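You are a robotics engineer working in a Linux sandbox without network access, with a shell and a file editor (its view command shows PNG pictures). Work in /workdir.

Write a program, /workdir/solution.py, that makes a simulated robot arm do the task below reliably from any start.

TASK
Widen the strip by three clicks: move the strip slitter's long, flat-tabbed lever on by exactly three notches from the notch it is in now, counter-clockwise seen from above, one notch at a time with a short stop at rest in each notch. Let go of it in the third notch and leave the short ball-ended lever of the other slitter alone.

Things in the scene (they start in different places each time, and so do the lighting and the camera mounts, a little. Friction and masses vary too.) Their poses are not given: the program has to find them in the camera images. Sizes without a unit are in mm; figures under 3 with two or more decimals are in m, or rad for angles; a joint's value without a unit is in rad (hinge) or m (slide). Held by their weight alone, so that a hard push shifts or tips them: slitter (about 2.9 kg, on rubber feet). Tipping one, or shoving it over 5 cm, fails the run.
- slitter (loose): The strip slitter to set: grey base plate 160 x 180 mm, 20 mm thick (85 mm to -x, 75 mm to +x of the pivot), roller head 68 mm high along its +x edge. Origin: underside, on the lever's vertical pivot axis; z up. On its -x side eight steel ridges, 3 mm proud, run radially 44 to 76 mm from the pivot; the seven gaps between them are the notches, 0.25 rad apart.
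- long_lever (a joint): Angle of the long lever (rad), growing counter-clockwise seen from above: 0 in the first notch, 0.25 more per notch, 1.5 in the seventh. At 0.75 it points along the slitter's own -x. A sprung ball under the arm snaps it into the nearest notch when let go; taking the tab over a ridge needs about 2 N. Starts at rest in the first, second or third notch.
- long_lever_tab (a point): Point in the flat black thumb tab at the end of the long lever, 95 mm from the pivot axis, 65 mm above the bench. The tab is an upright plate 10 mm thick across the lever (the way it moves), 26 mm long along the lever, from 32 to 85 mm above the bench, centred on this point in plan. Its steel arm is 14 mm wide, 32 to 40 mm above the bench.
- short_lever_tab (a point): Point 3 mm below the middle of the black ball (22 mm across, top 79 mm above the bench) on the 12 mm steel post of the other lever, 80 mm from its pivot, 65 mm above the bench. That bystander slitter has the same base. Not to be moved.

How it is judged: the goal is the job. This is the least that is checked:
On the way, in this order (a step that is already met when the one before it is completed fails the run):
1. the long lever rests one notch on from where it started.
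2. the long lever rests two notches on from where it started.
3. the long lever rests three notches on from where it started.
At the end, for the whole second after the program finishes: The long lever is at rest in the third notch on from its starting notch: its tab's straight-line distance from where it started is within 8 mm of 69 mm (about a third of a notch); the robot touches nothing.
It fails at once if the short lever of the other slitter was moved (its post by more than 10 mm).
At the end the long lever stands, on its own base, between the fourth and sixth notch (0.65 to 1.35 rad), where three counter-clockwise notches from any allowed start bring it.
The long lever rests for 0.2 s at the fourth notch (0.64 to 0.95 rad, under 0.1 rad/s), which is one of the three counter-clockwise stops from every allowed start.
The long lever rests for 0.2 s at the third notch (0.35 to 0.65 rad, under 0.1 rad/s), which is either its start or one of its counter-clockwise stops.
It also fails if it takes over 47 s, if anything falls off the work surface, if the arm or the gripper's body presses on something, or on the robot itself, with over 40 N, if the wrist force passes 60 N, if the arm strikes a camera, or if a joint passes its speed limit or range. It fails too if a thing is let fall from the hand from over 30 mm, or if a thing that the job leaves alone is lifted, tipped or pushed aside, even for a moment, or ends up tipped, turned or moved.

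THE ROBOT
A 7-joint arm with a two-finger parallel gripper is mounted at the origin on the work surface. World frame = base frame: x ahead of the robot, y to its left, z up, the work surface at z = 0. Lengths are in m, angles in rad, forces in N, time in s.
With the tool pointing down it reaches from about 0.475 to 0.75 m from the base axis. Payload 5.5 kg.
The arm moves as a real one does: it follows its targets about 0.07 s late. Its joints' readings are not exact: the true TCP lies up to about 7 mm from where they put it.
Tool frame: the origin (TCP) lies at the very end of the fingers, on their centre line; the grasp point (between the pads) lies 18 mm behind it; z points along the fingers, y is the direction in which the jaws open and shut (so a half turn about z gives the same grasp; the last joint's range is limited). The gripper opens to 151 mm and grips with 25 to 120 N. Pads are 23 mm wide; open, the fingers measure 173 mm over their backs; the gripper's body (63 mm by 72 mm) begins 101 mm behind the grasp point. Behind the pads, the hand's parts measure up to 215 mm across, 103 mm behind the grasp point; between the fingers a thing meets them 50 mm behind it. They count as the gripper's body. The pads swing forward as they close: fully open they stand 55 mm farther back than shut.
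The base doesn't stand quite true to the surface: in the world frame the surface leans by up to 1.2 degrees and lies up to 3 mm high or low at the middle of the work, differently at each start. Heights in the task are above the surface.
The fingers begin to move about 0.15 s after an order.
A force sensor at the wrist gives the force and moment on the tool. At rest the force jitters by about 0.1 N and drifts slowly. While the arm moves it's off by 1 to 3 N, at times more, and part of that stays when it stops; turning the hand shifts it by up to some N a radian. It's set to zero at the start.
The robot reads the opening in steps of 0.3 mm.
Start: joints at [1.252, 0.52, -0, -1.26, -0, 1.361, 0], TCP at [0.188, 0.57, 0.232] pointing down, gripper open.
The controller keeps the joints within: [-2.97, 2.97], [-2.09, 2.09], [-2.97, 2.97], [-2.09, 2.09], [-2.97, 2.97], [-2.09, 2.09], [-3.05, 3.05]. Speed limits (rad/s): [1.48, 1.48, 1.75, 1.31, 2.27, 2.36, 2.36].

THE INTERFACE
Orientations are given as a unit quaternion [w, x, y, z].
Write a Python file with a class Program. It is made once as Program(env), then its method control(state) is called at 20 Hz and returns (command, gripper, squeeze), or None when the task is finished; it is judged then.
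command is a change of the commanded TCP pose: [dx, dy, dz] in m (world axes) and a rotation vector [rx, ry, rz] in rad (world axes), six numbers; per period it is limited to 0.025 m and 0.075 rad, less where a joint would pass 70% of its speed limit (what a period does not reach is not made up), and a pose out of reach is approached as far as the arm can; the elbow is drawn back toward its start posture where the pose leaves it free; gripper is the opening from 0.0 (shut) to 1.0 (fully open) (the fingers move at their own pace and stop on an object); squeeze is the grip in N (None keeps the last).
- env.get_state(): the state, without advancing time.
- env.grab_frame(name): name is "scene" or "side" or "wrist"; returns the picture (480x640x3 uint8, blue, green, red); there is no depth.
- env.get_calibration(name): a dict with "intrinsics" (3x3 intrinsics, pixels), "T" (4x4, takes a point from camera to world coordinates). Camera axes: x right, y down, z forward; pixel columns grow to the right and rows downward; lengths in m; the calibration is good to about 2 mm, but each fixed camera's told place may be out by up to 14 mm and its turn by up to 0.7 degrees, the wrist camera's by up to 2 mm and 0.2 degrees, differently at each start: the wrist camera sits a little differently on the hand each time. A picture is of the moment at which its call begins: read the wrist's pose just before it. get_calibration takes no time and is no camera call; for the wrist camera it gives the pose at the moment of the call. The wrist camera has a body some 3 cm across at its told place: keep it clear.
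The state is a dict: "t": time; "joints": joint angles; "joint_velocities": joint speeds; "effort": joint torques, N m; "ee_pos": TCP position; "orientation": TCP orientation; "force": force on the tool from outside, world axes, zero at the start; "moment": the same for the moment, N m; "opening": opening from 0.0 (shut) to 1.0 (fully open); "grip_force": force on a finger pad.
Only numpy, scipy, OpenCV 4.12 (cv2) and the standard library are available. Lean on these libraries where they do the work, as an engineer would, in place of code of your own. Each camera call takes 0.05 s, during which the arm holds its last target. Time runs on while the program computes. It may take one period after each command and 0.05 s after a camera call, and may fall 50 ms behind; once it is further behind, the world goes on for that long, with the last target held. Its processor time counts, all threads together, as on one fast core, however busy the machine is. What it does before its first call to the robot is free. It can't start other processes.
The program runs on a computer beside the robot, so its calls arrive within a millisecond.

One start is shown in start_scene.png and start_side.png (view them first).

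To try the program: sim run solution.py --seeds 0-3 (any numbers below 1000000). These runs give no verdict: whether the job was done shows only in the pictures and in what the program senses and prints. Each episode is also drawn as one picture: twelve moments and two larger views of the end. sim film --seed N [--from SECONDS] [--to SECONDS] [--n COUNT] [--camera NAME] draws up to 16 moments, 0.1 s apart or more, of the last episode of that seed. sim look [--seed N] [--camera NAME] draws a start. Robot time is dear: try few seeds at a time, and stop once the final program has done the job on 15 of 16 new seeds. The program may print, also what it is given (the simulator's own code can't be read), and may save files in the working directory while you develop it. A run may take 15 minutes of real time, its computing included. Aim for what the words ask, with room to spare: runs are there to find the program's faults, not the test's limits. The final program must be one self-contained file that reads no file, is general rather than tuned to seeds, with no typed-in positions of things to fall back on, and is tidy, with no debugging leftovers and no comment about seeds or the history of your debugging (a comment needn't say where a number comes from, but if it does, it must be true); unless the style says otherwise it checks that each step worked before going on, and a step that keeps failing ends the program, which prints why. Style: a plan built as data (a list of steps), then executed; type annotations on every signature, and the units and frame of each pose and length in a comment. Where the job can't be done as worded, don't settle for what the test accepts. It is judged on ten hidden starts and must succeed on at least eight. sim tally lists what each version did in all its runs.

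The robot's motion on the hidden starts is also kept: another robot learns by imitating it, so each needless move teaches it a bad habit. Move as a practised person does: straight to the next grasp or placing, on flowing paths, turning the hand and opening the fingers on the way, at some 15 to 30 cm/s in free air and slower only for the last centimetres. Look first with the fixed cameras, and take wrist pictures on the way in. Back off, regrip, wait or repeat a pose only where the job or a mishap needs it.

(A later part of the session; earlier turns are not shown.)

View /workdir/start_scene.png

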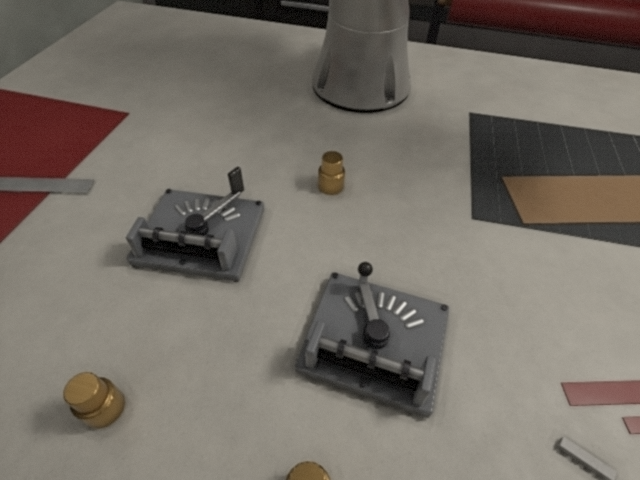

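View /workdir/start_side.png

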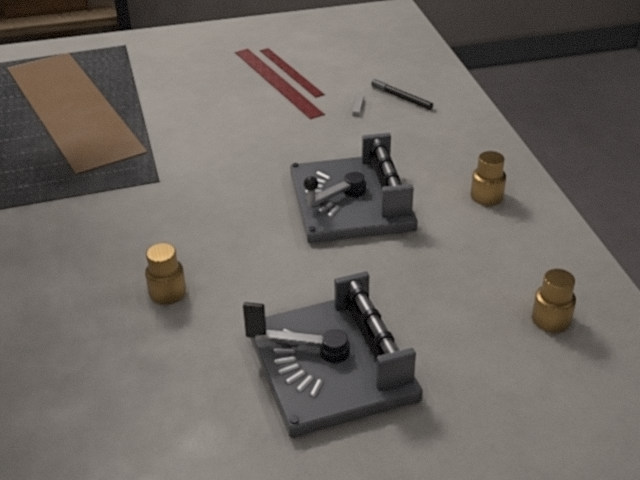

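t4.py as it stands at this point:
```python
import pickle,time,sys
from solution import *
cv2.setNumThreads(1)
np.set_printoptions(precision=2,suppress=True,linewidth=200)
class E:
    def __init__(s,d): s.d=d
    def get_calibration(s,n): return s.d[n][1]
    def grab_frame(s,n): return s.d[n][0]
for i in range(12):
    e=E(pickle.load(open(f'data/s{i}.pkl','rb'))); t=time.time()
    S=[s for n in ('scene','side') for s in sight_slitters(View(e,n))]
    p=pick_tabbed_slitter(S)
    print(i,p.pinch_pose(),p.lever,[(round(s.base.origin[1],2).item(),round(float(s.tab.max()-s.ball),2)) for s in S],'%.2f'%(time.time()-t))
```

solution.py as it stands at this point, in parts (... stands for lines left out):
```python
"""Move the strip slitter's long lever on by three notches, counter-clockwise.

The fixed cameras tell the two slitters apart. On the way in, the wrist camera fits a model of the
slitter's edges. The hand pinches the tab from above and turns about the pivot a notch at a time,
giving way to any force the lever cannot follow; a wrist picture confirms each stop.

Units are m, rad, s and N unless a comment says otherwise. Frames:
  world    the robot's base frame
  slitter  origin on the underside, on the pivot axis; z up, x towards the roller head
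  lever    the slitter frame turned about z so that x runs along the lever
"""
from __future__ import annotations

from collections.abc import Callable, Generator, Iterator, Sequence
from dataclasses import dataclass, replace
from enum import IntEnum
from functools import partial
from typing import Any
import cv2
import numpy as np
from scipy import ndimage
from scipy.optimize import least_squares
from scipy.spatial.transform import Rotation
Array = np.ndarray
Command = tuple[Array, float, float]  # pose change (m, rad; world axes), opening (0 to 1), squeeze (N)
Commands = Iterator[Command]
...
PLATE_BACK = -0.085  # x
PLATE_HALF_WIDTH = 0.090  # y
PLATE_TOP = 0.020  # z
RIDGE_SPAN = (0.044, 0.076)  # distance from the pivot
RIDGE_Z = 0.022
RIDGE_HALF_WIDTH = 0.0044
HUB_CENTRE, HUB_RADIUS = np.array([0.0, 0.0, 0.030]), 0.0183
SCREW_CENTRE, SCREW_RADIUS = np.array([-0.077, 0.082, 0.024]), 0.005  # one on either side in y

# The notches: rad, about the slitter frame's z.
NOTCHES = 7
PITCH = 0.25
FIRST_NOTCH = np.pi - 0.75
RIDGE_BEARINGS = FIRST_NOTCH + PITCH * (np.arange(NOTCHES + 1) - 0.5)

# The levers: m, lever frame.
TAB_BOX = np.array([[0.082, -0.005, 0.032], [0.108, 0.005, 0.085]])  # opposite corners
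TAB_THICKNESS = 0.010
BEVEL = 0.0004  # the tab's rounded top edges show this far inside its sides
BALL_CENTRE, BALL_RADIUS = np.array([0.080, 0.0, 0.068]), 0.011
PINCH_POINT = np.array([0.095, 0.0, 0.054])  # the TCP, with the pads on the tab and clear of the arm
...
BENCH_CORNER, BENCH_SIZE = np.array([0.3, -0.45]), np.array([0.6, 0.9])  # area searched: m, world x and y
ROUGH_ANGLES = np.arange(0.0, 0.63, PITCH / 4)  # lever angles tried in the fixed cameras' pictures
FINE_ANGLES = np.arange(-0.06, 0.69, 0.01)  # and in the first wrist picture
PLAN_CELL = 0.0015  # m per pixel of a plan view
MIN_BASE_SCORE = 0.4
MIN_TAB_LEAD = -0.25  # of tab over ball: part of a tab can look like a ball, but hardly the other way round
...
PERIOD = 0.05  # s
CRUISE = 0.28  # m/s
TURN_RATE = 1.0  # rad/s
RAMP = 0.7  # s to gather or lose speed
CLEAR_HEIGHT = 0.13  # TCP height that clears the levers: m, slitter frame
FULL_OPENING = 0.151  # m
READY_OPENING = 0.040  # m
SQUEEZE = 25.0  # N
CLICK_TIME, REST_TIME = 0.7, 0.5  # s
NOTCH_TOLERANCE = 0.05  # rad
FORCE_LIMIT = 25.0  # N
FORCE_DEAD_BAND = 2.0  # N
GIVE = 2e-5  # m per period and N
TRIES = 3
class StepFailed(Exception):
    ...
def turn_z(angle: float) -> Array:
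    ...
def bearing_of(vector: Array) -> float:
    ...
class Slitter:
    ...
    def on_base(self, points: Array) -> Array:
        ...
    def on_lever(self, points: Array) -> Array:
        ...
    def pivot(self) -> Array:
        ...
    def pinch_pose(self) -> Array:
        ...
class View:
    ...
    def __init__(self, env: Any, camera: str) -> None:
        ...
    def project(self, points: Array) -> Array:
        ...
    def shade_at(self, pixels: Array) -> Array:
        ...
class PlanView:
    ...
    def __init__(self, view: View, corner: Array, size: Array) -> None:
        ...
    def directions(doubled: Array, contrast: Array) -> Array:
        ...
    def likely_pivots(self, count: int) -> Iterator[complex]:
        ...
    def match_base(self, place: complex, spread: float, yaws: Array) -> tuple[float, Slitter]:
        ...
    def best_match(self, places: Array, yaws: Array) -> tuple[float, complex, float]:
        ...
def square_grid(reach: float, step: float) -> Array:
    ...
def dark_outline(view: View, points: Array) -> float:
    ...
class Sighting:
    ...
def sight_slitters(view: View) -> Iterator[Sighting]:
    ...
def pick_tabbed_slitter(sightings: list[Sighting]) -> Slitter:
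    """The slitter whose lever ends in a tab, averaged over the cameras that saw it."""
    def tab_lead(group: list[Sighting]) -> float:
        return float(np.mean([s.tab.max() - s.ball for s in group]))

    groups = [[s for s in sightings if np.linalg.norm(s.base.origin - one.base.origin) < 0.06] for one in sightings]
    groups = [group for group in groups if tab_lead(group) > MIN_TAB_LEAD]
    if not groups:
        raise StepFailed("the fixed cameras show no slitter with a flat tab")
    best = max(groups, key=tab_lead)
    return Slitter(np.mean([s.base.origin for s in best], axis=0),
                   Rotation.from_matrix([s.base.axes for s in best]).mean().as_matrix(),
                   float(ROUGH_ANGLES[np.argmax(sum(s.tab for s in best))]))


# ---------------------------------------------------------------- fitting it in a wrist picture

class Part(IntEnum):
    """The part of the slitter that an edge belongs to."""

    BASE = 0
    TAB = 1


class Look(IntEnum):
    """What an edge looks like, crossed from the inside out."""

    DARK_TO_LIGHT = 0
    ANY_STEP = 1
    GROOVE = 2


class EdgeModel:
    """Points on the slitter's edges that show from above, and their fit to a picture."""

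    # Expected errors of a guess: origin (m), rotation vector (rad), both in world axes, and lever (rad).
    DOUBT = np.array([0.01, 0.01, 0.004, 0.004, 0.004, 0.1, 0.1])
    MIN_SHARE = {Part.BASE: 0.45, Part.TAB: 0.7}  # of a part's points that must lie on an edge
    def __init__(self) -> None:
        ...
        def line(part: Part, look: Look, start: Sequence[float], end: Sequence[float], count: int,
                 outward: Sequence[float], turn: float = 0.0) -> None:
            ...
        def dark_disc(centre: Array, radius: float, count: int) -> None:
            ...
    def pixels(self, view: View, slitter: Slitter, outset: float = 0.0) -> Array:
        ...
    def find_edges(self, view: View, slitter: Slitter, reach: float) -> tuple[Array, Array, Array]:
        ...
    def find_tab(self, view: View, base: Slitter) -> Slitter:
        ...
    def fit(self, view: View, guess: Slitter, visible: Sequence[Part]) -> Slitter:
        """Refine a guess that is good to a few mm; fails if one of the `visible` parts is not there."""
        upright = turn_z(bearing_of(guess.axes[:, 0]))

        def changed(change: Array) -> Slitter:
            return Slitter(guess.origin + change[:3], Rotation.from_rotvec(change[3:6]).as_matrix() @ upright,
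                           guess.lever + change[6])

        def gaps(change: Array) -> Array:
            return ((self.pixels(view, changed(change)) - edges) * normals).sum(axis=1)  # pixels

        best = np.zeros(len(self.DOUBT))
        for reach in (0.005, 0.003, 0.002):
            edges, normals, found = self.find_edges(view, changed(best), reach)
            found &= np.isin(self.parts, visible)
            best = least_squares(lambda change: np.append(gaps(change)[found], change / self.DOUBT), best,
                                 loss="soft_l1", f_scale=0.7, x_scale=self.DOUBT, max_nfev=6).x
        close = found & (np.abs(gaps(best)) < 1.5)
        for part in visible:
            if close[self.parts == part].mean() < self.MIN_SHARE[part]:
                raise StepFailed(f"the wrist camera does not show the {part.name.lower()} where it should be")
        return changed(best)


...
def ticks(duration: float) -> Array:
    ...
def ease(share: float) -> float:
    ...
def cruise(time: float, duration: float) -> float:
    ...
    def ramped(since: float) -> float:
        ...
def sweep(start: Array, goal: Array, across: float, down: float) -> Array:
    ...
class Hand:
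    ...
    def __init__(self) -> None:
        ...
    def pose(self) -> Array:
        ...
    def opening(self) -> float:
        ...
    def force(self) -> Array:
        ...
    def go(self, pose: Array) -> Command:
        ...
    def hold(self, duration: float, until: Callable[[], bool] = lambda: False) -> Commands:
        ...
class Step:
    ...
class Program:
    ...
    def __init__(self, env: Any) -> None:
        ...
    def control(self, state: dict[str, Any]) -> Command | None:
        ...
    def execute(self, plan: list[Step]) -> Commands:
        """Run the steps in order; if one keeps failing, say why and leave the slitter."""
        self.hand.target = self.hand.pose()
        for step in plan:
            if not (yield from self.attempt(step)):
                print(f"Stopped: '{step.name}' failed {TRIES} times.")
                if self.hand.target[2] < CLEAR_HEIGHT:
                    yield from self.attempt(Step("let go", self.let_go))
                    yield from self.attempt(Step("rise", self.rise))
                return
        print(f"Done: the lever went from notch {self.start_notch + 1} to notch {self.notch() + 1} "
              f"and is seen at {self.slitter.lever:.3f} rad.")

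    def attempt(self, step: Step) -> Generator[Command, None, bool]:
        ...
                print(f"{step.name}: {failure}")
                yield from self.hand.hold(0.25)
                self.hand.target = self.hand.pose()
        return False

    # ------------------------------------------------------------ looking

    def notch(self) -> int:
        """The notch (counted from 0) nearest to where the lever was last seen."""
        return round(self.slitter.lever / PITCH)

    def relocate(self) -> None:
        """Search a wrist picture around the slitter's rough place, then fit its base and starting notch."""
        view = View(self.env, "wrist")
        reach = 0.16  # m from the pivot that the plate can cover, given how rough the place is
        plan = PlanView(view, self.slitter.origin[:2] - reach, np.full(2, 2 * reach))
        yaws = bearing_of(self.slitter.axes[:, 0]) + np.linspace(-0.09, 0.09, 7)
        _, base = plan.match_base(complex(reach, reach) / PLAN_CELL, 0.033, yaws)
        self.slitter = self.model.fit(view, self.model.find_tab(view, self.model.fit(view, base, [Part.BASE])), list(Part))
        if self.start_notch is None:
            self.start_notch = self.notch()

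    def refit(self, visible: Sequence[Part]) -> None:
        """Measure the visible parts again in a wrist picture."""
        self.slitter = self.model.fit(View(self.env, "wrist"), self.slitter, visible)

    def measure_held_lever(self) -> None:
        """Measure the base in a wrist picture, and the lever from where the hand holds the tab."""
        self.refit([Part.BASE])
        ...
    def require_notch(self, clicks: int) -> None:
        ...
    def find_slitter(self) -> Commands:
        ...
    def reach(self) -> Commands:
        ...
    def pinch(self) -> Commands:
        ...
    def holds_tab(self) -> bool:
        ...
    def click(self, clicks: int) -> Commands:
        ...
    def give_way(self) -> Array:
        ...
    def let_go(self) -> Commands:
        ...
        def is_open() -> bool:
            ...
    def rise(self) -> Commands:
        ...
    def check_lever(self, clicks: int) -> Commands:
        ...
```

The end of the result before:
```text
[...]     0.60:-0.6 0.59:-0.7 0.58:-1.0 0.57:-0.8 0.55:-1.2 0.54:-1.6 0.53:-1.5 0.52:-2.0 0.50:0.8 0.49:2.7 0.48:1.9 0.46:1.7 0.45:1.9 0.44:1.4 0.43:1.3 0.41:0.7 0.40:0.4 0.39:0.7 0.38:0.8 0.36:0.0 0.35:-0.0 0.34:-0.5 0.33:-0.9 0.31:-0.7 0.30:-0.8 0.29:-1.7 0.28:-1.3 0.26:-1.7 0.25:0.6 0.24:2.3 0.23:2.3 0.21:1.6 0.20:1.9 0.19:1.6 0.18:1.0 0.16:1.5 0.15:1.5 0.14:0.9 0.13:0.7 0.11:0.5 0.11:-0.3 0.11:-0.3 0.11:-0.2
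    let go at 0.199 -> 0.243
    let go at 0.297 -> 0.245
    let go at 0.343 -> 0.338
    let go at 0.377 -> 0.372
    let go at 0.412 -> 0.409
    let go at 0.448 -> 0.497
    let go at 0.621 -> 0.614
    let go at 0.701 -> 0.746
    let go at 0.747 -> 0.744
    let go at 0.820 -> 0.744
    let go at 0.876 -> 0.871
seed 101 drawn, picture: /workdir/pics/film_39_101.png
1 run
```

```bash
cd /workdir; python3 - <<'E'
s=open('solution.py').read()
def R(a,b):
    global s
    assert a in s,a
    s=s.replace(a,b)
R("""        if self.start_notch is None:
            self.start_notch = self.notch()
""","""        if self.start_notch is None:
            self.note_start()

    def note_start(self) -> None:
        \"\"\"Note the notch to count from. A lever stuck on a ridge counts from the notch behind it.\"\"\"
        lever = self.slitter.lever
        self.start_notch = int((lever + PITCH / 2 - CREST_HALF_WIDTH) // PITCH)
        if abs(lever - PITCH * self.start_notch) > NOTCH_TOLERANCE:
            print(f"The lever starts on a ridge, at {lever:.3f} rad: counting from notch {self.start_notch + 1}.")
""")
R("RIDGE_BEARINGS = ","CREST_HALF_WIDTH = 0.04  # friction can hold the lever about this far either side of a ridge's crest\nRIDGE_BEARINGS = ")
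a=s.index("    def notch(self)"); b=s.index("    def relocate")
s=s[:a]+s[b:]
R("""        print(f"Done: the lever went from notch {self.start_notch + 1} to notch {self.notch() + 1} "
              f"and is seen at {self.slitter.lever:.3f} rad.")""","""        print(f"Done: counted from notch {self.start_notch + 1}, the lever is now in notch "
              f"{round(self.slitter.lever / PITCH) + 1}, at {self.slitter.lever:.3f} rad.")""")
R("then fit its base and starting notch","then fit its base and lever")
R("""a wrist picture confirms each stop.
""","""a wrist picture confirms each stop.
Every stop is in a real notch, also when the lever is found stuck on the ridge between two.
""")
open('solution.py','w').write(s)
E
cat > t10.py <<'E'
import pickle,glob,sys,time
from solution import *
np.set_printoptions(precision=2,suppress=True,linewidth=200)
class E:
    def __init__(s,P): s.P=P
    def get_calibration(s,n): return s.P[n][2]
    def grab_frame(s,n): return s.P[n][1]
def shares(M,v,s):
    e,n,f=M.find_edges(v,s,0.002); c=f&(np.abs(((M.pixels(v,s)-e)*n).sum(1))<1.5)
    return np.array([c[M.parts==p].mean() for p in Part])
for f in sorted(glob.glob('data/r_*'))+sorted(glob.glob('old/r_*')):
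    d=pickle.load(open(f,'rb')); e=E({'scene':d['pics'][0],'side':d['pics'][1]}); P=Program(e); list(P.find_slitter()); g=P.slitter
    S=[s for n in ('scene','side') for s in sight_slitters(View(e,n))]
    out=f'{f} {g.lever:.2f} '+str(np.array([s.tab.max()-s.ball for s in S]))
    for k in (2,3):
        e.P['wrist']=d['pics'][k]; P.slitter=g; P.start_notch=0; t=time.time()
        try: P.relocate(); out+=' | %.3f %s %.0fms'%(P.slitter.lever,shares(P.model,View(e,'wrist'),P.slitter),(time.time()-t)*1e3)
        except StepFailed as x: out+=' | '+str(x)
    print(out)
E
python3 t10.py; python3 t4.py
```

```text
data/r_5715_1800.pkl 0.12 [ 0.01 -0.68 -0.66  0.02] | 0.123 [0.76 1.  ] 65ms | 0.127 [0.77 1.  ] 63ms
data/r_5834_-1485.pkl 0.12 [-0.99  0.41  0.11] | 0.107 [0.85 1.  ] 70ms | 0.114 [0.83 1.  ] 68ms
data/r_6360_2054.pkl 0.12 [ 0.35 -0.96 -0.64  0.12] | 0.138 [0.8 1. ] 70ms | 0.142 [0.89 1.  ] 67ms
data/r_6615_1830.pkl 0.12 [ 0.01 -0.97 -0.7  -0.05] | 0.084 [0.57 0.85] 74ms | 0.094 [0.85 1.  ] 65ms
old/r_5534_-1859.pkl 0.50 [-0.99  0.02  0.28 -0.71] | 0.504 [0.9 1. ] 79ms | 0.496 [0.88 1.  ] 77ms
old/r_5595_-1800.pkl 0.06 [-0.46  0.37  0.31 -0.7 ] | 0.005 [0.83 0.95] 76ms | -0.014 [0.82 1.  ] 78ms
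old/r_5609_1739.pkl 0.25 [ 0.08 -0.66 -0.69  0.04] | 0.253 [0.8 1. ] 76ms | 0.253 [0.89 1.  ] 75ms
old/r_5812_1620.pkl 0.25 [ 0.05 -0.96 -0.75  0.07] | 0.257 [0.68 1.  ] 67ms | 0.245 [0.84 1.  ] 73ms
old/r_5880_-1500.pkl 0.25 [-0.49  0.42  0.15 -0.68] | 0.263 [0.78 1.  ] 95ms | 0.238 [0.84 1.  ] 82ms
old/r_5894_2070.pkl 0.25 [-0.67  0.47 -0.55] | 0.242 [0.84 1.  ] 72ms | 0.250 [0.86 1.  ] 70ms
old/r_6202_1597.pkl 0.06 [ 0.23 -0.76 -0.84 -0.  ] | 0.005 [0.68 1.  ] 67ms | -0.002 [0.86 1.  ] 64ms
old/r_6450_-1500.pkl 0.25 [-0.7  -0.01  0.19] | 0.232 [0.78 1.  ] 86ms | 0.238 [0.8 1. ] 71ms
old/r_6787_1747.pkl 0.25 [ 0.04 -0.88 -0.85  0.09] | 0.241 [0.7 1. ] 65ms | 0.244 [0.79 1.  ] 70ms
old/r_6795_1560.pkl 0.50 [ 0.13 -0.93 -0.69  0.28] | 0.501 [0.74 1.  ] 69ms | 0.500 [0.89 1.  ] 69ms
0 [ 0.55  0.22  0.05 -0.74] 0.5 [(0.16, 0.22), (-0.15, -0.95), (-0.15, -0.67), (0.16, 0.1)] 0.53
1 [ 0.5  -0.15  0.05 -0.3 ] 0.0 [(0.2, -0.98), (-0.17, 0.05), (-0.19, 0.19)] 0.51
2 [ 0.52  0.25  0.05 -0.91] 0.25 [(0.17, 0.05), (-0.14, -0.96), (-0.15, -0.75), (0.18, 0.07)] 0.54
3 [ 0.48 -0.12  0.05 -0.61] 0.0625 [(0.16, -0.46), (-0.17, 0.37), (-0.19, 0.31), (0.14, -0.7)] 0.45
4 [ 0.6   0.25  0.05 -0.93] 0.25 [(0.18, 0.04), (-0.19, -0.88), (-0.19, -0.85), (0.17, 0.09)] 0.56
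5 [ 0.46 -0.14  0.05 -0.46] 0.5 [(0.2, -0.99), (-0.18, 0.02), (-0.18, 0.28), (0.21, -0.71)] 0.53
6 [ 0.55  0.24  0.05 -0.82] 0.0625 [(0.17, 0.23), (-0.16, -0.76), (-0.15, -0.84), (0.18, -0.0)] 0.57
7 [ 0.51 -0.08  0.05 -0.78] 0.25 [(0.21, -0.49), (-0.14, 0.42), (-0.14, 0.15), (0.21, -0.68)] 0.49
8 [ 0.51  0.22  0.05 -0.22] 0.25 [(-0.18, -0.67), (0.2, 0.47), (-0.2, -0.55)] 0.52
9 [ 0.54 -0.12  0.05 -0.22] 0.25 [(0.17, -0.7), (-0.14, -0.01), (-0.14, 0.19)] 0.50
10 [ 0.59  0.23  0.05 -0.59] 0.5 [(0.17, 0.13), (-0.19, -0.93), (-0.18, -0.69), (0.18, 0.28)] 0.57
11 [ 0.5   0.25  0.05 -0.98] 0.25 [(0.16, 0.08), (-0.15, -0.66), (-0.14, -0.69), (0.18, 0.04)] 0.47
```

```bash
cd /workdir; awk 'length>120{print FILENAME": "FNR" long"}' solution.py; python3 -m pyflakes solution.py 2>/dev/null; sed -n '/^class Program/,$p' solution.py; sim run solution.py --seeds 200-207 | grep -v drawn
```

```text
solution.py: 525 long
class Program:
    """Builds the plan and runs it, one command a period."""

    def __init__(self, env: Any) -> None:
        cv2.setNumThreads(1)
        self.env = env
        self.hand = Hand()
        self.model = EdgeModel()
        self.slitter = Slitter(np.zeros(3), np.eye(3))  # set by find_slitter before any move
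        self.start_notch: int | None = None  # counted from 0; set by the first wrist picture
        self.commands = self.execute([
            Step("find the slitter", self.find_slitter),
            Step("reach for the tab", self.reach, recovery=(self.let_go, self.rise)),
            Step("pinch the tab", self.pinch, recovery=(self.let_go, self.rise, self.reach)),
            Step("first click", partial(self.click, 1)),
            Step("second click", partial(self.click, 2)),
            Step("third click", partial(self.click, 3)),
            Step("let go", self.let_go),
            Step("rise", self.rise),
            Step("check the lever", partial(self.check_lever, 3)),
        ])

    def control(self, state: dict[str, Any]) -> Command | None:
        """The next command, or None when the plan has ended."""
        self.hand.state = state
        return next(self.commands, None)

    def execute(self, plan: list[Step]) -> Commands:
        """Run the steps in order; if one keeps failing, say why and leave the slitter."""
        self.hand.target = self.hand.pose()
        for step in plan:
            if not (yield from self.attempt(step)):
                print(f"Stopped: '{step.name}' failed {TRIES} times.")
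                if self.hand.target[2] < CLEAR_HEIGHT:
                    yield from self.attempt(Step("let go", self.let_go))
                    yield from self.attempt(Step("rise", self.rise))
                return
        print(f"Done: counted from notch {self.start_notch + 1}, the lever is now in notch "
              f"{round(self.slitter.lever / PITCH) + 1}, at {self.slitter.lever:.3f} rad.")

    def attempt(self, step: Step) -> Generator[Command, None, bool]:
        """Try one step up to TRIES times and return whether it worked."""
        for tried in range(TRIES):
            try:
                for action in (*(step.recovery if tried else ()), step.action):
                    yield from action()
                return True
            except StepFailed as failure:
                print(f"{step.name}: {failure}")
                yield from self.hand.hold(0.25)
                self.hand.target = self.hand.pose()
        return False

    # ------------------------------------------------------------ looking

    def relocate(self) -> None:
        """Search a wrist picture around the slitter's rough place, then fit its base and lever."""
        view = View(self.env, "wrist")
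        reach = 0.16  # m from the pivot that the plate can cover, given how rough the place is
        plan = PlanView(view, self.slitter.origin[:2] - reach, np.full(2, 2 * reach))
        yaws = bearing_of(self.slitter.axes[:, 0]) + np.linspace(-0.09, 0.09, 7)
        _, base = plan.match_base(complex(reach, reach) / PLAN_CELL, 0.033, yaws)
        self.slitter = self.model.fit(view, self.model.find_tab(view, self.model.fit(view, base, [Part.BASE])), list(Part))
        if self.start_notch is None:
            self.note_start()

    def note_start(self) -> None:
        """Note the notch to count from. A lever stuck on a ridge counts from the notch behind it."""
        lever = self.slitter.lever
        self.start_notch = int((lever + PITCH / 2 - CREST_HALF_WIDTH) // PITCH)
        if abs(lever - PITCH * self.start_notch) > NOTCH_TOLERANCE:
            print(f"The lever starts on a ridge, at {lever:.3f} rad: counting from notch {self.start_notch + 1}.")

    def refit(self, visible: Sequence[Part]) -> None:
        """Measure the visible parts again in a wrist picture."""
        self.slitter = self.model.fit(View(self.env, "wrist"), self.slitter, visible)

    def measure_held_lever(self) -> None:
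        """Measure the base in a wrist picture, and the lever from where the hand holds the tab."""
        self.refit([Part.BASE])
        tab = (self.hand.pose()[:3] - self.slitter.origin) @ self.slitter.axes  # m, slitter frame
        self.slitter = replace(self.slitter, lever=bearing_of(tab @ turn_z(FIRST_NOTCH)))

    def require_notch(self, clicks: int) -> None:
        """Fail unless the lever was last seen this many notches on from its start."""
        miss = self.slitter.lever - PITCH * (self.start_notch + clicks)
        if abs(miss) > NOTCH_TOLERANCE:
            raise StepFailed(f"the lever stands {miss:+.2f} rad from its notch")

    # ------------------------------------------------------------ steps

    def find_slitter(self) -> Commands:
        """Pick the tabbed slitter with the fixed cameras."""
        views = [View(self.env, camera) for camera in ("scene", "side")]
        self.slitter = pick_tabbed_slitter([sighting for view in views for sighting in sight_slitters(view)])
        yield from ()  # a step without motion

    def reach(self) -> Commands:
        """Swing over and sink around the tab in one move, steered by two wrist pictures on the way."""
        hand = self.hand
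        hand.jaws = READY_OPENING
        start, first_goal = hand.target, self.slitter.pinch_pose()
        path = np.diff([sweep(start, first_goal, share, 0.0) for share in np.linspace(0.0, 1.0, 20)], axis=0)
        over = RAMP + max(np.linalg.norm(path[:, :2], axis=1).sum() / CRUISE, abs(path[:, 3].sum()) / TURN_RATE, RAMP)
        sink_from, sink_to = over - 1.0, over + 1.1  # s, like `over`, when the hand is over the tab
        looks = [(over - 0.2, self.relocate), (over + 0.35, partial(self.refit, list(Part)))]
        corrections: list[tuple[float, Array]] = []  # when each was found (s) and its change of the goal
        for time in ticks(sink_to):
            if looks and time >= looks[0][0]:
                before = self.slitter.pinch_pose()
                looks.pop(0)[1]()
                corrections.append((time, self.slitter.pinch_pose() - before))
            if time > over and np.linalg.norm(hand.force()) > FORCE_LIMIT / 2:
                raise StepFailed("the fingers struck something")
            goal = first_goal + sum(change * ease((time - since) / 0.6) for since, change in corrections)
            yield hand.go(sweep(start, goal, cruise(time, over), ease((time - sink_from) / (sink_to - sink_from))))
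        miss = hand.pose() - self.slitter.pinch_pose()
        if np.linalg.norm(miss[:3]) > 0.006 or abs(miss[3]) > 0.04:
            raise StepFailed("the hand did not arrive at the tab")

    def pinch(self) -> Commands:
        """Close on the tab and measure where that left the lever."""
        hand = self.hand
        hand.jaws = 0.0
        yield from hand.hold(0.15)  # the arm settles before the fingers begin to move
        hand.force_zero = hand.state["force"]
        yield from hand.hold(1.5, until=self.holds_tab)
        if not self.holds_tab():
            raise StepFailed(f"the jaws closed to {1000 * hand.opening():.0f} mm, not on the tab")
        self.measure_held_lever()

    def holds_tab(self) -> bool:
        """Whether the pads press on something as thick as the tab."""
        return self.hand.state["grip_force"] > SQUEEZE / 2 and abs(self.hand.opening() - TAB_THICKNESS) < 0.004

    def click(self, clicks: int) -> Commands:
        """Turn the lever into the notch this many on from its start, rest there and confirm it."""
        hand = self.hand
        start, goal = self.slitter.lever, PITCH * (self.start_notch + clicks)
        pivot = self.slitter.pivot()  # m, world frame
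        for time in ticks(CLICK_TIME + REST_TIME):
            if not self.holds_tab():
                raise StepFailed("the tab is not between the pads")
            if np.linalg.norm(hand.force()) > FORCE_LIMIT:
                raise StepFailed("the lever is jammed")
            lever = start + (goal - start) * ease(time / CLICK_TIME)
            turn, give = lever - self.slitter.lever, self.give_way()
            point = pivot + turn_z(turn) @ (hand.target[:3] - pivot) + give
            pivot = pivot + give
            self.slitter = replace(self.slitter, lever=lever)
            yield hand.go(np.append(point, hand.target[3] + turn))
        self.measure_held_lever()
        self.require_notch(clicks)

    def give_way(self) -> Array:
        """A small shift (m, world axes) that eases the force along the lever and up or down."""
        axes = turn_z(self.hand.target[3])
        force = axes.T @ self.hand.force() * [1, 0, 1]
        return GIVE * axes @ (force - np.clip(force, -FORCE_DEAD_BAND, FORCE_DEAD_BAND))

    def let_go(self) -> Commands:
        """Open the jaws until they are clear of the tab."""
        def is_open() -> bool:
            return self.hand.opening() > READY_OPENING / 2

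        self.hand.jaws = READY_OPENING
        yield from self.hand.hold(1.5, until=is_open)
        if not is_open():
            raise StepFailed("the jaws did not open")

    def rise(self) -> Commands:
        """Lift the hand straight up, clear of the levers."""
        start = self.hand.target
        lift = max(self.slitter.origin[2] + CLEAR_HEIGHT - start[2], 0.0)  # m
        for time in ticks(0.65):
            yield self.hand.go(start + [0.0, 0.0, lift * ease(time / 0.65), 0.0])
        if self.hand.pose()[2] < start[2] + lift - 0.01:
            raise StepFailed("the hand did not rise")

    def check_lever(self, clicks: int) -> Commands:
        """Confirm that the free lever stays this many notches on from its start."""
        self.refit(list(Part))
        self.require_notch(clicks)
        yield from ()  # a step without motion
seed 200: ran (10.79 s, 0.24 s of it while the program computed)
  peaks (forces smoothed over 0.04 s; joint_speed as a share of its limit): {'wrist_N': 8.25, 'joint_speed': 0.24}
  printed:
    Done: counted from notch 2, the lever is now in notch 5, at 0.996 rad.
seed 201: ran (10.82 s, 0.32 s of it while the program computed)
  peaks (forces smoothed over 0.04 s; joint_speed as a share of its limit): {'wrist_N': 5.93, 'joint_speed': 0.27}
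  printed:
    Done: counted from notch 3, the lever is now in notch 6, at 1.247 rad.
seed 202: ran (10.52 s, 0.23 s of it while the program computed)
  peaks (forces smoothed over 0.04 s; joint_speed as a share of its limit): {'wrist_N': 7.3, 'joint_speed': 0.25}
  printed:
    Done: counted from notch 3, the lever is now in notch 6, at 1.241 rad.
seed 203: ran (10.73 s, 0.28 s of it while the program computed)
  peaks (forces smoothed over 0.04 s; joint_speed as a share of its limit): {'wrist_N': 4.02, 'joint_speed': 0.26}
  printed:
    Done: counted from notch 3, the lever is now in notch 6, at 1.241 rad.
seed 204: ran (10.64 s, 0.24 s of it while the program computed)
  peaks (forces smoothed over 0.04 s; joint_speed as a share of its limit): {'wrist_N': 6.8, 'joint_speed': 0.23}
  printed:
    The lever starts on a ridge, at 0.388 rad: counting from notch 2.
    Done: counted from notch 2, the lever is now in notch 5, at 1.000 rad.
seed 205: ran (10.67 s, 0.22 s of it while the program computed)
  peaks (forces smoothed over 0.04 s; joint_speed as a share of its limit): {'wrist_N': 7.87, 'joint_speed': 0.26}
  printed:
    Done: counted from notch 3, the lever is now in notch 6, at 1.247 rad.
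seed 206: ran (12.81 s, 0.26 s of it while the program computed)
  peaks (forces smoothed over 0.04 s; joint_speed as a share of its limit): {'wrist_N': 7.03, 'joint_speed': 0.26}
  printed:
    reach for the tab: the wrist camera does not show the tab where it should be
    Done: counted from notch 3, the lever is now in notch 6, at 1.241 rad.
seed 207: ran (10.46 s, 0.26 s of it while the program computed)
  peaks (forces smoothed over 0.04 s; joint_speed as a share of its limit): {'wrist_N': 8.31, 'joint_speed': 0.24}
  printed:
    Done: counted from notch 3, the lever is now in notch 6, at 1.254 rad.
8 run
```

```bash
cd /workdir; mv data/r_* old/; cat solution.py dbg_tail.py > dbg.py; sim run dbg.py --seeds 206 | grep -A4 printed; sim run dbg.py --seeds 104 | grep -A4 printed
cat > t8.py <<'E'
import pickle,glob,sys
from solution import *
np.set_printoptions(precision=3,suppress=True,linewidth=200)
M=EdgeModel(); M.MIN_SHARE={0:-1,1:-1}
class E:
    def __init__(s,p): s.p=p
    def get_calibration(s,n): return s.p[2]
    def grab_frame(s,n): return s.p[1]
def shares(v,s):
    e,n,f=M.find_edges(v,s,0.002); c=f&(np.abs(((M.pixels(v,s)-e)*n).sum(1))<1.5)
    return np.array([c[M.parts==p].mean() for p in Part])
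rows=[]
for f in sorted(glob.glob('data/r_*')):
    d=pickle.load(open(f,'rb')); ims=[]
    for k,g,r,vis in d['fits']:
        if 1 not in vis: continue
        p=d['pics'][k]; v=View(E(p),'w'); s=M.fit(v,Slitter(*g),list(Part))
        print(f,k,r is not None,g[0]*1000,s.origin*1000,g[2],s.lever,shares(v,s))
        o=cv2.resize(p[1][:280,220:480],None,fx=2.5,fy=2.5)
        for S,c in ((Slitter(*g),(0,0,255)),(s,(0,255,0))):
            for q in M.pixels(v,S): cv2.circle(o,tuple(((q-[220,0]+.5)*2.5).astype(int)),1,c,-1)
        ims.append(o)
    rows.append(np.hstack(ims[:3]))
cv2.imwrite('pics/z.png',np.vstack(rows))
E
python3 t8.py
```

View /workdir/pics/z.png

```text
  printed:
    reach for the tab: the wrist camera does not show the tab where it should be
    Done: counted from notch 3, the lever is now in notch 6, at 1.241 rad.
    r_6644_1679 levers [0.0, None, 0.0, 0.5, 0.495, 0.495, 0.75, 1.0, 1.25, 1.241]
    origin shift [-1.3 -0.6  0.2]
  printed:
    Done: counted from notch 3, the lever is now in notch 6, at 1.246 rad.
    r_6615_1845 levers [0.0, 0.497, 0.498, 0.498, 0.75, 1.0, 1.25, 1.246]
    origin shift [-0.7 -1.4  0.8]
seed 104 drawn, picture: /workdir/pics/film_49_104.png
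data/r_6615_1845.pkl 2 True [662.814 187.953   0.076] [662.809 187.959   0.098] 0.49000000000000016 0.49655578343837325 [0.875 0.7  ]
data/r_6615_1845.pkl 3 True [662.809 187.959   0.098] [662.688 188.126   0.076] 0.49655578343837325 0.4978616739393701 [0.869 0.75 ]
data/r_6615_1845.pkl 8 True [661.972 187.224   1.19 ] [661.963 186.756   0.893] 1.2453594469349945 1.2461614094684574 [0.851 0.8  ]
data/r_6644_1679.pkl 2 False [666.943 169.015   8.181] [667.256 168.892   7.73 ] 0.4500000000000001 0.3881096046275906 [0.72 0.35]
data/r_6644_1679.pkl 3 True [667.34  166.243  -3.527] [667.749 166.357  -2.193] 0.5 0.5002396432510027 [0.815 1.   ]
data/r_6644_1679.pkl 4 True [667.749 166.357  -2.193] [667.858 166.192  -2.551] 0.5002396432510027 0.49544112744736196 [0.78 1.  ]
data/r_6644_1679.pkl 9 True [666.538 165.805  -3.085] [666.4   165.792  -1.996] 1.2470565437057577 1.2413286064615732 [0.774 1.   ]
```

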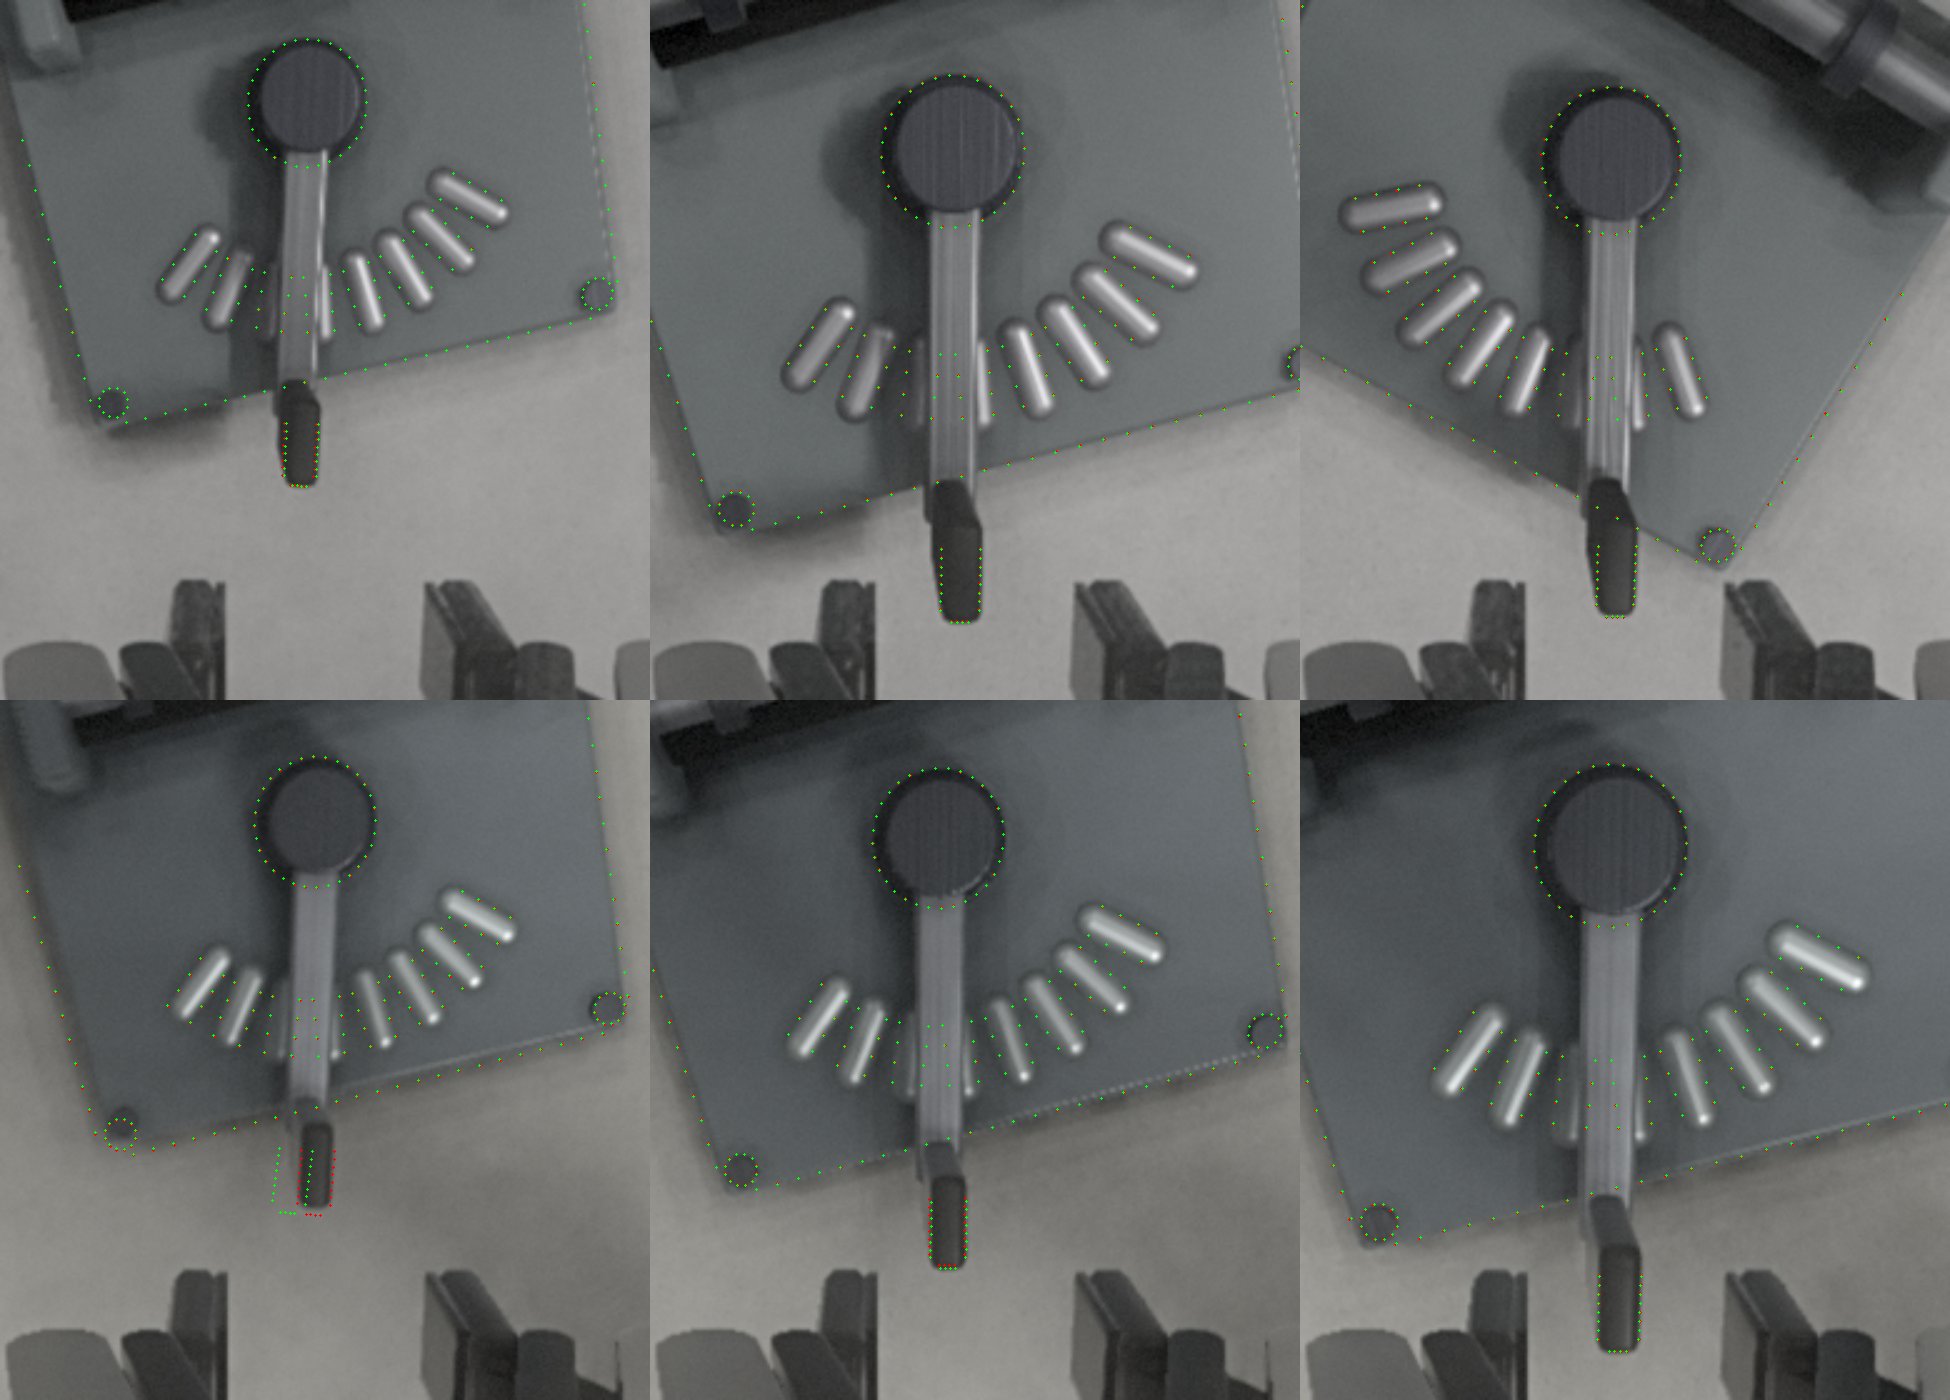

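```bash
cd /workdir; python3 - <<'E'
s=open('solution.py').read()
def R(a,b):
    global s
    assert a in s,a
    s=s.replace(a,b)
R("Part.TAB: 0.7}","Part.TAB: 0.45}")
R("    MIN_SHARE = {Part.BASE: 0.45, Part.TAB: 0.45}  # of","    MIN_SHARE = 0.45  # of")
R("self.MIN_SHARE[part]","self.MIN_SHARE")
R("""        best = np.zeros(len(self.DOUBT))
""","""        def residuals(change: Array) -> Array:
            misses = gaps(change)[found]  # far ones count less: they tend to be the edges of shadows
            return np.append(misses / (1 + misses ** 2) ** 0.35, change / self.DOUBT)

        best = np.zeros(len(self.DOUBT))
        best[3:6] = Rotation.from_matrix(guess.axes @ upright.T).as_rotvec()
""")
R("""            best = least_squares(lambda change: np.append(gaps(change)[found], change / self.DOUBT), best,
                                 loss="soft_l1", f_scale=0.7, x_scale=self.DOUBT, max_nfev=6).x
""","""            best = least_squares(residuals, best, x_scale=self.DOUBT, max_nfev=6).x
""")
R("""        self.slitter = self.model.fit(view, self.model.find_tab(view, self.model.fit(view, base, [Part.BASE])), list(Part))
""","""        base = self.model.fit(view, base, [Part.BASE])
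        self.slitter = self.model.fit(view, self.model.find_tab(view, base), list(Part))
""")
open('solution.py','w').write(s)
E
cat > t10.py <<'E'
import pickle,glob,sys,time
from solution import *
np.set_printoptions(precision=2,suppress=True,linewidth=200)
rng=np.random.default_rng(0)
EdgeModel.DOUBT[2]=float(sys.argv[2]); EdgeModel.DOUBT[3:5]=float(sys.argv[1])
class E:
    def __init__(s,P): s.P=P
    def get_calibration(s,n): return s.P[n][2]
    def grab_frame(s,n): return s.P[n][1]
def shares(M,v,s):
    e,n,f=M.find_edges(v,s,0.002); c=f&(np.abs(((M.pixels(v,s)-e)*n).sum(1))<1.5)
    return np.array([c[M.parts==p].mean() for p in Part])
for f in sorted(glob.glob('data/r_*'))+sorted(glob.glob('old/r_*')):
    d=pickle.load(open(f,'rb')); e=E({'scene':d['pics'][0],'side':d['pics'][1]}); P=Program(e); list(P.find_slitter()); g=P.slitter; P.start_notch=0
    A=[];B=[];S=[];L=[];fails=0
    for i in range(6):
        try:
            P.slitter=Slitter(g.origin+np.r_[rng.uniform(-.01,.01,2),0],g.axes@turn_z(rng.uniform(-.03,.03)),g.lever)
            e.P['wrist']=d['pics'][2]; P.relocate(); A.append(P.slitter.pinch_pose()[:3]); S.append(shares(P.model,View(e,'wrist'),P.slitter)); L.append(P.slitter.lever)
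            e.P['wrist']=d['pics'][3]; P.refit(list(Part)); B.append(P.slitter.pinch_pose()[:3]); S.append(shares(P.model,View(e,'wrist'),P.slitter)); L.append(P.slitter.lever)
        except StepFailed as x: fails+=1
    print(f,fails,np.min(S,0),'1st err',np.abs(A-np.median(B,0)).max(0)*1e3,'2nd spread',np.ptp(B,axis=0)*1e3,'lever %.3f %.3f'%(min(L),max(L)))
E
python3 t10.py 0.004 0.004 > a.txt & python3 t10.py 0.007 0.004 > b.txt; wait; cat a.txt; echo; cat b.txt
```

```text
data/r_6615_1845.pkl 2 [0.85 0.7 ] 1st err [0.11 0.14 0.17] 2nd spread [0.02 0.01 0.04] lever 0.499 0.499
data/r_6644_1679.pkl 1 [0.46 0.7 ] 1st err [2.38 1.23 5.03] 2nd spread [2.44 1.29 3.82] lever 0.480 0.504
old/r_5534_-1859.pkl 3 [0.62 0.75] 1st err [1.26 2.3  5.99] 2nd spread [0.01 0.01 0.02] lever 0.500 0.510
old/r_5595_-1800.pkl 3 [0.56 0.85] 1st err [1.79 1.78 4.73] 2nd spread [0.02 0.02 0.05] lever 0.006 0.030
old/r_5609_1739.pkl 2 [0.55 0.75] 1st err [0.46 2.55 7.01] 2nd spread [0.01 0.01 0.08] lever 0.240 0.254
old/r_5715_1800.pkl 3 [0.46 0.8 ] 1st err [2.24 1.28 3.88] 2nd spread [1.51 1.03 3.93] lever 0.123 0.150
old/r_5812_1620.pkl 1 [0.68 1.  ] 1st err [0.02 1.04 0.22] 2nd spread [0.01 0.02 0.11] lever 0.255 0.258
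old/r_5834_-1485.pkl 0 [0.73 0.95] 1st err [0.57 0.97 1.65] 2nd spread [0.22 0.97 1.68] lever 0.090 0.113
old/r_5880_-1500.pkl 0 [0.48 0.7 ] 1st err [0.71 0.24 1.61] 2nd spread [0.72 0.24 1.65] lever 0.261 0.280
old/r_5894_2070.pkl 3 [0.6  0.75] 1st err [0.93 1.08 1.06] 2nd spread [0.01 0.01 0.01] lever 0.230 0.249
old/r_6202_1597.pkl 0 [0.46 0.75] 1st err [0.82 0.71 2.49] 2nd spread [1.06 1.11 4.55] lever -0.001 0.010
old/r_6360_2054.pkl 0 [0.53 0.8 ] 1st err [1.79 1.31 2.29] 2nd spread [2.05 1.67 3.49] lever 0.139 0.160
old/r_6450_-1500.pkl 1 [0.73 0.9 ] 1st err [0.6  0.68 0.93] 2nd spread [0.6  0.32 0.5 ] lever 0.235 0.240
old/r_6615_1830.pkl 0 [0.51 0.8 ] 1st err [0.69 1.36 2.45] 2nd spread [0.7  1.99 1.62] lever 0.070 0.094
old/r_6787_1747.pkl 2 [0.64 1.  ] 1st err [0.49 1.04 0.72] 2nd spread [0.02 0.02 0.08] lever 0.230 0.245
old/r_6795_1560.pkl 0 [0.57 0.5 ] 1st err [1.04 1.15 0.81] 2nd spread [1.05 1.15 0.27] lever 0.500 0.510

data/r_6615_1845.pkl 2 [0.83 0.7 ] 1st err [0.09 0.13 0.07] 2nd spread [0.02 0.01 0.03] lever 0.497 0.499
data/r_6644_1679.pkl 1 [0.46 0.7 ] 1st err [2.22 1.12 5.  ] 2nd spread [2.26 1.08 3.85] lever 0.480 0.502
old/r_5534_-1859.pkl 3 [0.62 0.75] 1st err [1.13 2.18 5.79] 2nd spread [0.01 0.01 0.01] lever 0.499 0.510
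old/r_5595_-1800.pkl 3 [0.56 0.85] 1st err [1.64 1.47 4.91] 2nd spread [0.   0.02 0.01] lever -0.002 0.030
old/r_5609_1739.pkl 2 [0.55 0.75] 1st err [0.47 2.65 7.08] 2nd spread [0.01 0.01 0.01] lever 0.240 0.254
old/r_5715_1800.pkl 3 [0.46 0.8 ] 1st err [2.27 1.22 4.21] 2nd spread [1.53 1.02 5.01] lever 0.122 0.150
old/r_5812_1620.pkl 1 [0.67 1.  ] 1st err [0.04 1.12 0.24] 2nd spread [0.01 0.01 0.03] lever 0.250 0.256
old/r_5834_-1485.pkl 0 [0.73 0.95] 1st err [0.58 0.89 1.9 ] 2nd spread [0.42 0.91 1.96] lever 0.090 0.114
old/r_5880_-1500.pkl 0 [0.48 0.7 ] 1st err [0.43 0.04 1.55] 2nd spread [0.44 0.02 1.62] lever 0.252 0.280
old/r_5894_2070.pkl 3 [0.6  0.75] 1st err [1.01 0.98 0.92] 2nd spread [0.01 0.01 0.04] lever 0.230 0.249
old/r_6202_1597.pkl 0 [0.46 0.75] 1st err [0.7  0.78 2.94] 2nd spread [0.86 0.99 4.82] lever -0.002 0.010
old/r_6360_2054.pkl 0 [0.53 0.8 ] 1st err [1.72 1.34 2.69] 2nd spread [2.05 1.71 3.72] lever 0.138 0.160
old/r_6450_-1500.pkl 1 [0.73 0.9 ] 1st err [0.66 0.65 0.86] 2nd spread [0.68 0.32 0.41] lever 0.233 0.240
old/r_6615_1830.pkl 0 [0.51 0.8 ] 1st err [0.69 1.4  2.45] 2nd spread [0.7  1.99 1.47] lever 0.070 0.094
old/r_6787_1747.pkl 2 [0.64 1.  ] 1st err [0.39 1.08 1.04] 2nd spread [0.01 0.02 0.07] lever 0.230 0.244
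old/r_6795_1560.pkl 0 [0.57 0.5 ] 1st err [1.12 1.07 1.04] 2nd spread [1.13 1.08 0.39] lever 0.498 0.510
```

```bash
cd /workdir; python3 - <<'E'
s=open('solution.py').read()
def R(a,b):
    global s
    assert a in s,a
    s=s.replace(a,b)
R("""            best = least_squares(residuals, best, x_scale=self.DOUBT, max_nfev=6).x
""","""            best = best + least_squares(lambda step: residuals(best + step), np.zeros(len(best)),
                                        x_scale=self.DOUBT, max_nfev=6).x
""")
open('solution.py','w').write(s)
E
python3 t10.py 0.004 0.004 > a.txt & python3 t10.py 0.007 0.004 > b.txt; wait; cat a.txt; echo; cat b.txt
```

```text
data/r_6615_1845.pkl 0 [0.85 0.7 ] 1st err [0.11 0.15 0.17] 2nd spread [0.02 0.02 0.07] lever 0.499 0.499
data/r_6644_1679.pkl 0 [0.66 0.85] 1st err [0.38 0.47 4.71] 2nd spread [0.03 0.05 0.44] lever 0.500 0.504
old/r_5534_-1859.pkl 0 [0.88 1.  ] 1st err [0.28 0.05 0.24] 2nd spread [0.01 0.01 0.02] lever 0.502 0.504
old/r_5595_-1800.pkl 0 [0.74 1.  ] 1st err [0.43 0.21 0.67] 2nd spread [0.02 0.02 0.12] lever 0.006 0.008
old/r_5609_1739.pkl 0 [0.79 1.  ] 1st err [0.43 2.55 0.93] 2nd spread [0.01 0.01 0.03] lever 0.252 0.254
old/r_5715_1800.pkl 0 [0.75 0.9 ] 1st err [0.22 0.1  2.03] 2nd spread [0.03 0.09 1.19] lever 0.123 0.128
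old/r_5812_1620.pkl 0 [0.68 1.  ] 1st err [0.02 1.04 0.23] 2nd spread [0.01 0.03 0.12] lever 0.255 0.258
old/r_5834_-1485.pkl 0 [0.84 0.95] 1st err [0.57 0.1  0.8 ] 2nd spread [0.01 0.   0.05] lever 0.109 0.113
old/r_5880_-1500.pkl 0 [0.76 1.  ] 1st err [0.18 0.16 0.55] 2nd spread [0.02 0.02 0.06] lever 0.261 0.262
old/r_5894_2070.pkl 0 [0.82 1.  ] 1st err [0.47 1.1  1.07] 2nd spread [0.02 0.01 0.03] lever 0.242 0.249
old/r_6202_1597.pkl 0 [0.66 1.  ] 1st err [0.73 0.41 1.87] 2nd spread [0.04 0.02 0.07] lever -0.001 0.004
old/r_6360_2054.pkl 0 [0.79 1.  ] 1st err [0.76 0.17 0.53] 2nd spread [0.01 0.02 0.03] lever 0.139 0.143
old/r_6450_-1500.pkl 0 [0.77 1.  ] 1st err [0.59 0.68 0.94] 2nd spread [0.01 0.01 0.05] lever 0.235 0.239
old/r_6615_1830.pkl 0 [0.55 0.85] 1st err [0.2  0.32 3.26] 2nd spread [0.01 0.01 0.06] lever 0.082 0.094
old/r_6787_1747.pkl 0 [0.68 1.  ] 1st err [0.49 0.3  0.7 ] 2nd spread [0.02 0.01 0.08] lever 0.240 0.245
old/r_6795_1560.pkl 0 [0.74 1.  ] 1st err [0.15 0.4  0.81] 2nd spread [0.01 0.01 0.03] lever 0.500 0.501

data/r_6615_1845.pkl 0 [0.83 0.7 ] 1st err [0.09 0.13 0.08] 2nd spread [0.02 0.01 0.06] lever 0.497 0.499
data/r_6644_1679.pkl 0 [0.76 0.85] 1st err [0.39 0.55 1.17] 2nd spread [0.01 0.02 0.12] lever 0.499 0.502
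old/r_5534_-1859.pkl 0 [0.87 1.  ] 1st err [0.15 0.09 0.45] 2nd spread [0.02 0.01 0.04] lever 0.498 0.505
old/r_5595_-1800.pkl 0 [0.81 1.  ] 1st err [0.43 0.06 0.28] 2nd spread [0.01 0.02 0.03] lever -0.002 0.005
old/r_5609_1739.pkl 0 [0.79 1.  ] 1st err [0.47 2.65 1.09] 2nd spread [0.02 0.01 0.13] lever 0.251 0.254
old/r_5715_1800.pkl 0 [0.75 0.9 ] 1st err [0.2  0.05 1.32] 2nd spread [0.04 0.04 0.67] lever 0.122 0.128
old/r_5812_1620.pkl 0 [0.67 1.  ] 1st err [0.03 1.13 0.24] 2nd spread [0.01 0.02 0.04] lever 0.250 0.256
old/r_5834_-1485.pkl 0 [0.84 1.  ] 1st err [0.58 0.11 0.75] 2nd spread [0.01 0.03 0.08] lever 0.109 0.114
old/r_5880_-1500.pkl 0 [0.76 1.  ] 1st err [0.07 0.05 0.59] 2nd spread [0.01 0.02 0.09] lever 0.252 0.260
old/r_5894_2070.pkl 0 [0.82 1.  ] 1st err [0.5  0.99 0.93] 2nd spread [0.02 0.01 0.04] lever 0.241 0.249
old/r_6202_1597.pkl 0 [0.67 1.  ] 1st err [0.62 0.42 3.06] 2nd spread [0.02 0.02 0.06] lever -0.002 0.003
old/r_6360_2054.pkl 0 [0.79 1.  ] 1st err [0.81 0.18 0.83] 2nd spread [0.01 0.02 0.11] lever 0.138 0.141
old/r_6450_-1500.pkl 0 [0.78 1.  ] 1st err [0.58 0.65 0.87] 2nd spread [0.03 0.02 0.06] lever 0.233 0.238
old/r_6615_1830.pkl 0 [0.55 0.85] 1st err [0.27 0.36 3.47] 2nd spread [0.02 0.01 0.09] lever 0.080 0.095
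old/r_6787_1747.pkl 0 [0.68 1.  ] 1st err [0.4  0.36 1.03] 2nd spread [0.02 0.02 0.28] lever 0.240 0.244
old/r_6795_1560.pkl 0 [0.74 1.  ] 1st err [0.22 0.38 1.04] 2nd spread [0.01 0.01 0.02] lever 0.498 0.499
```

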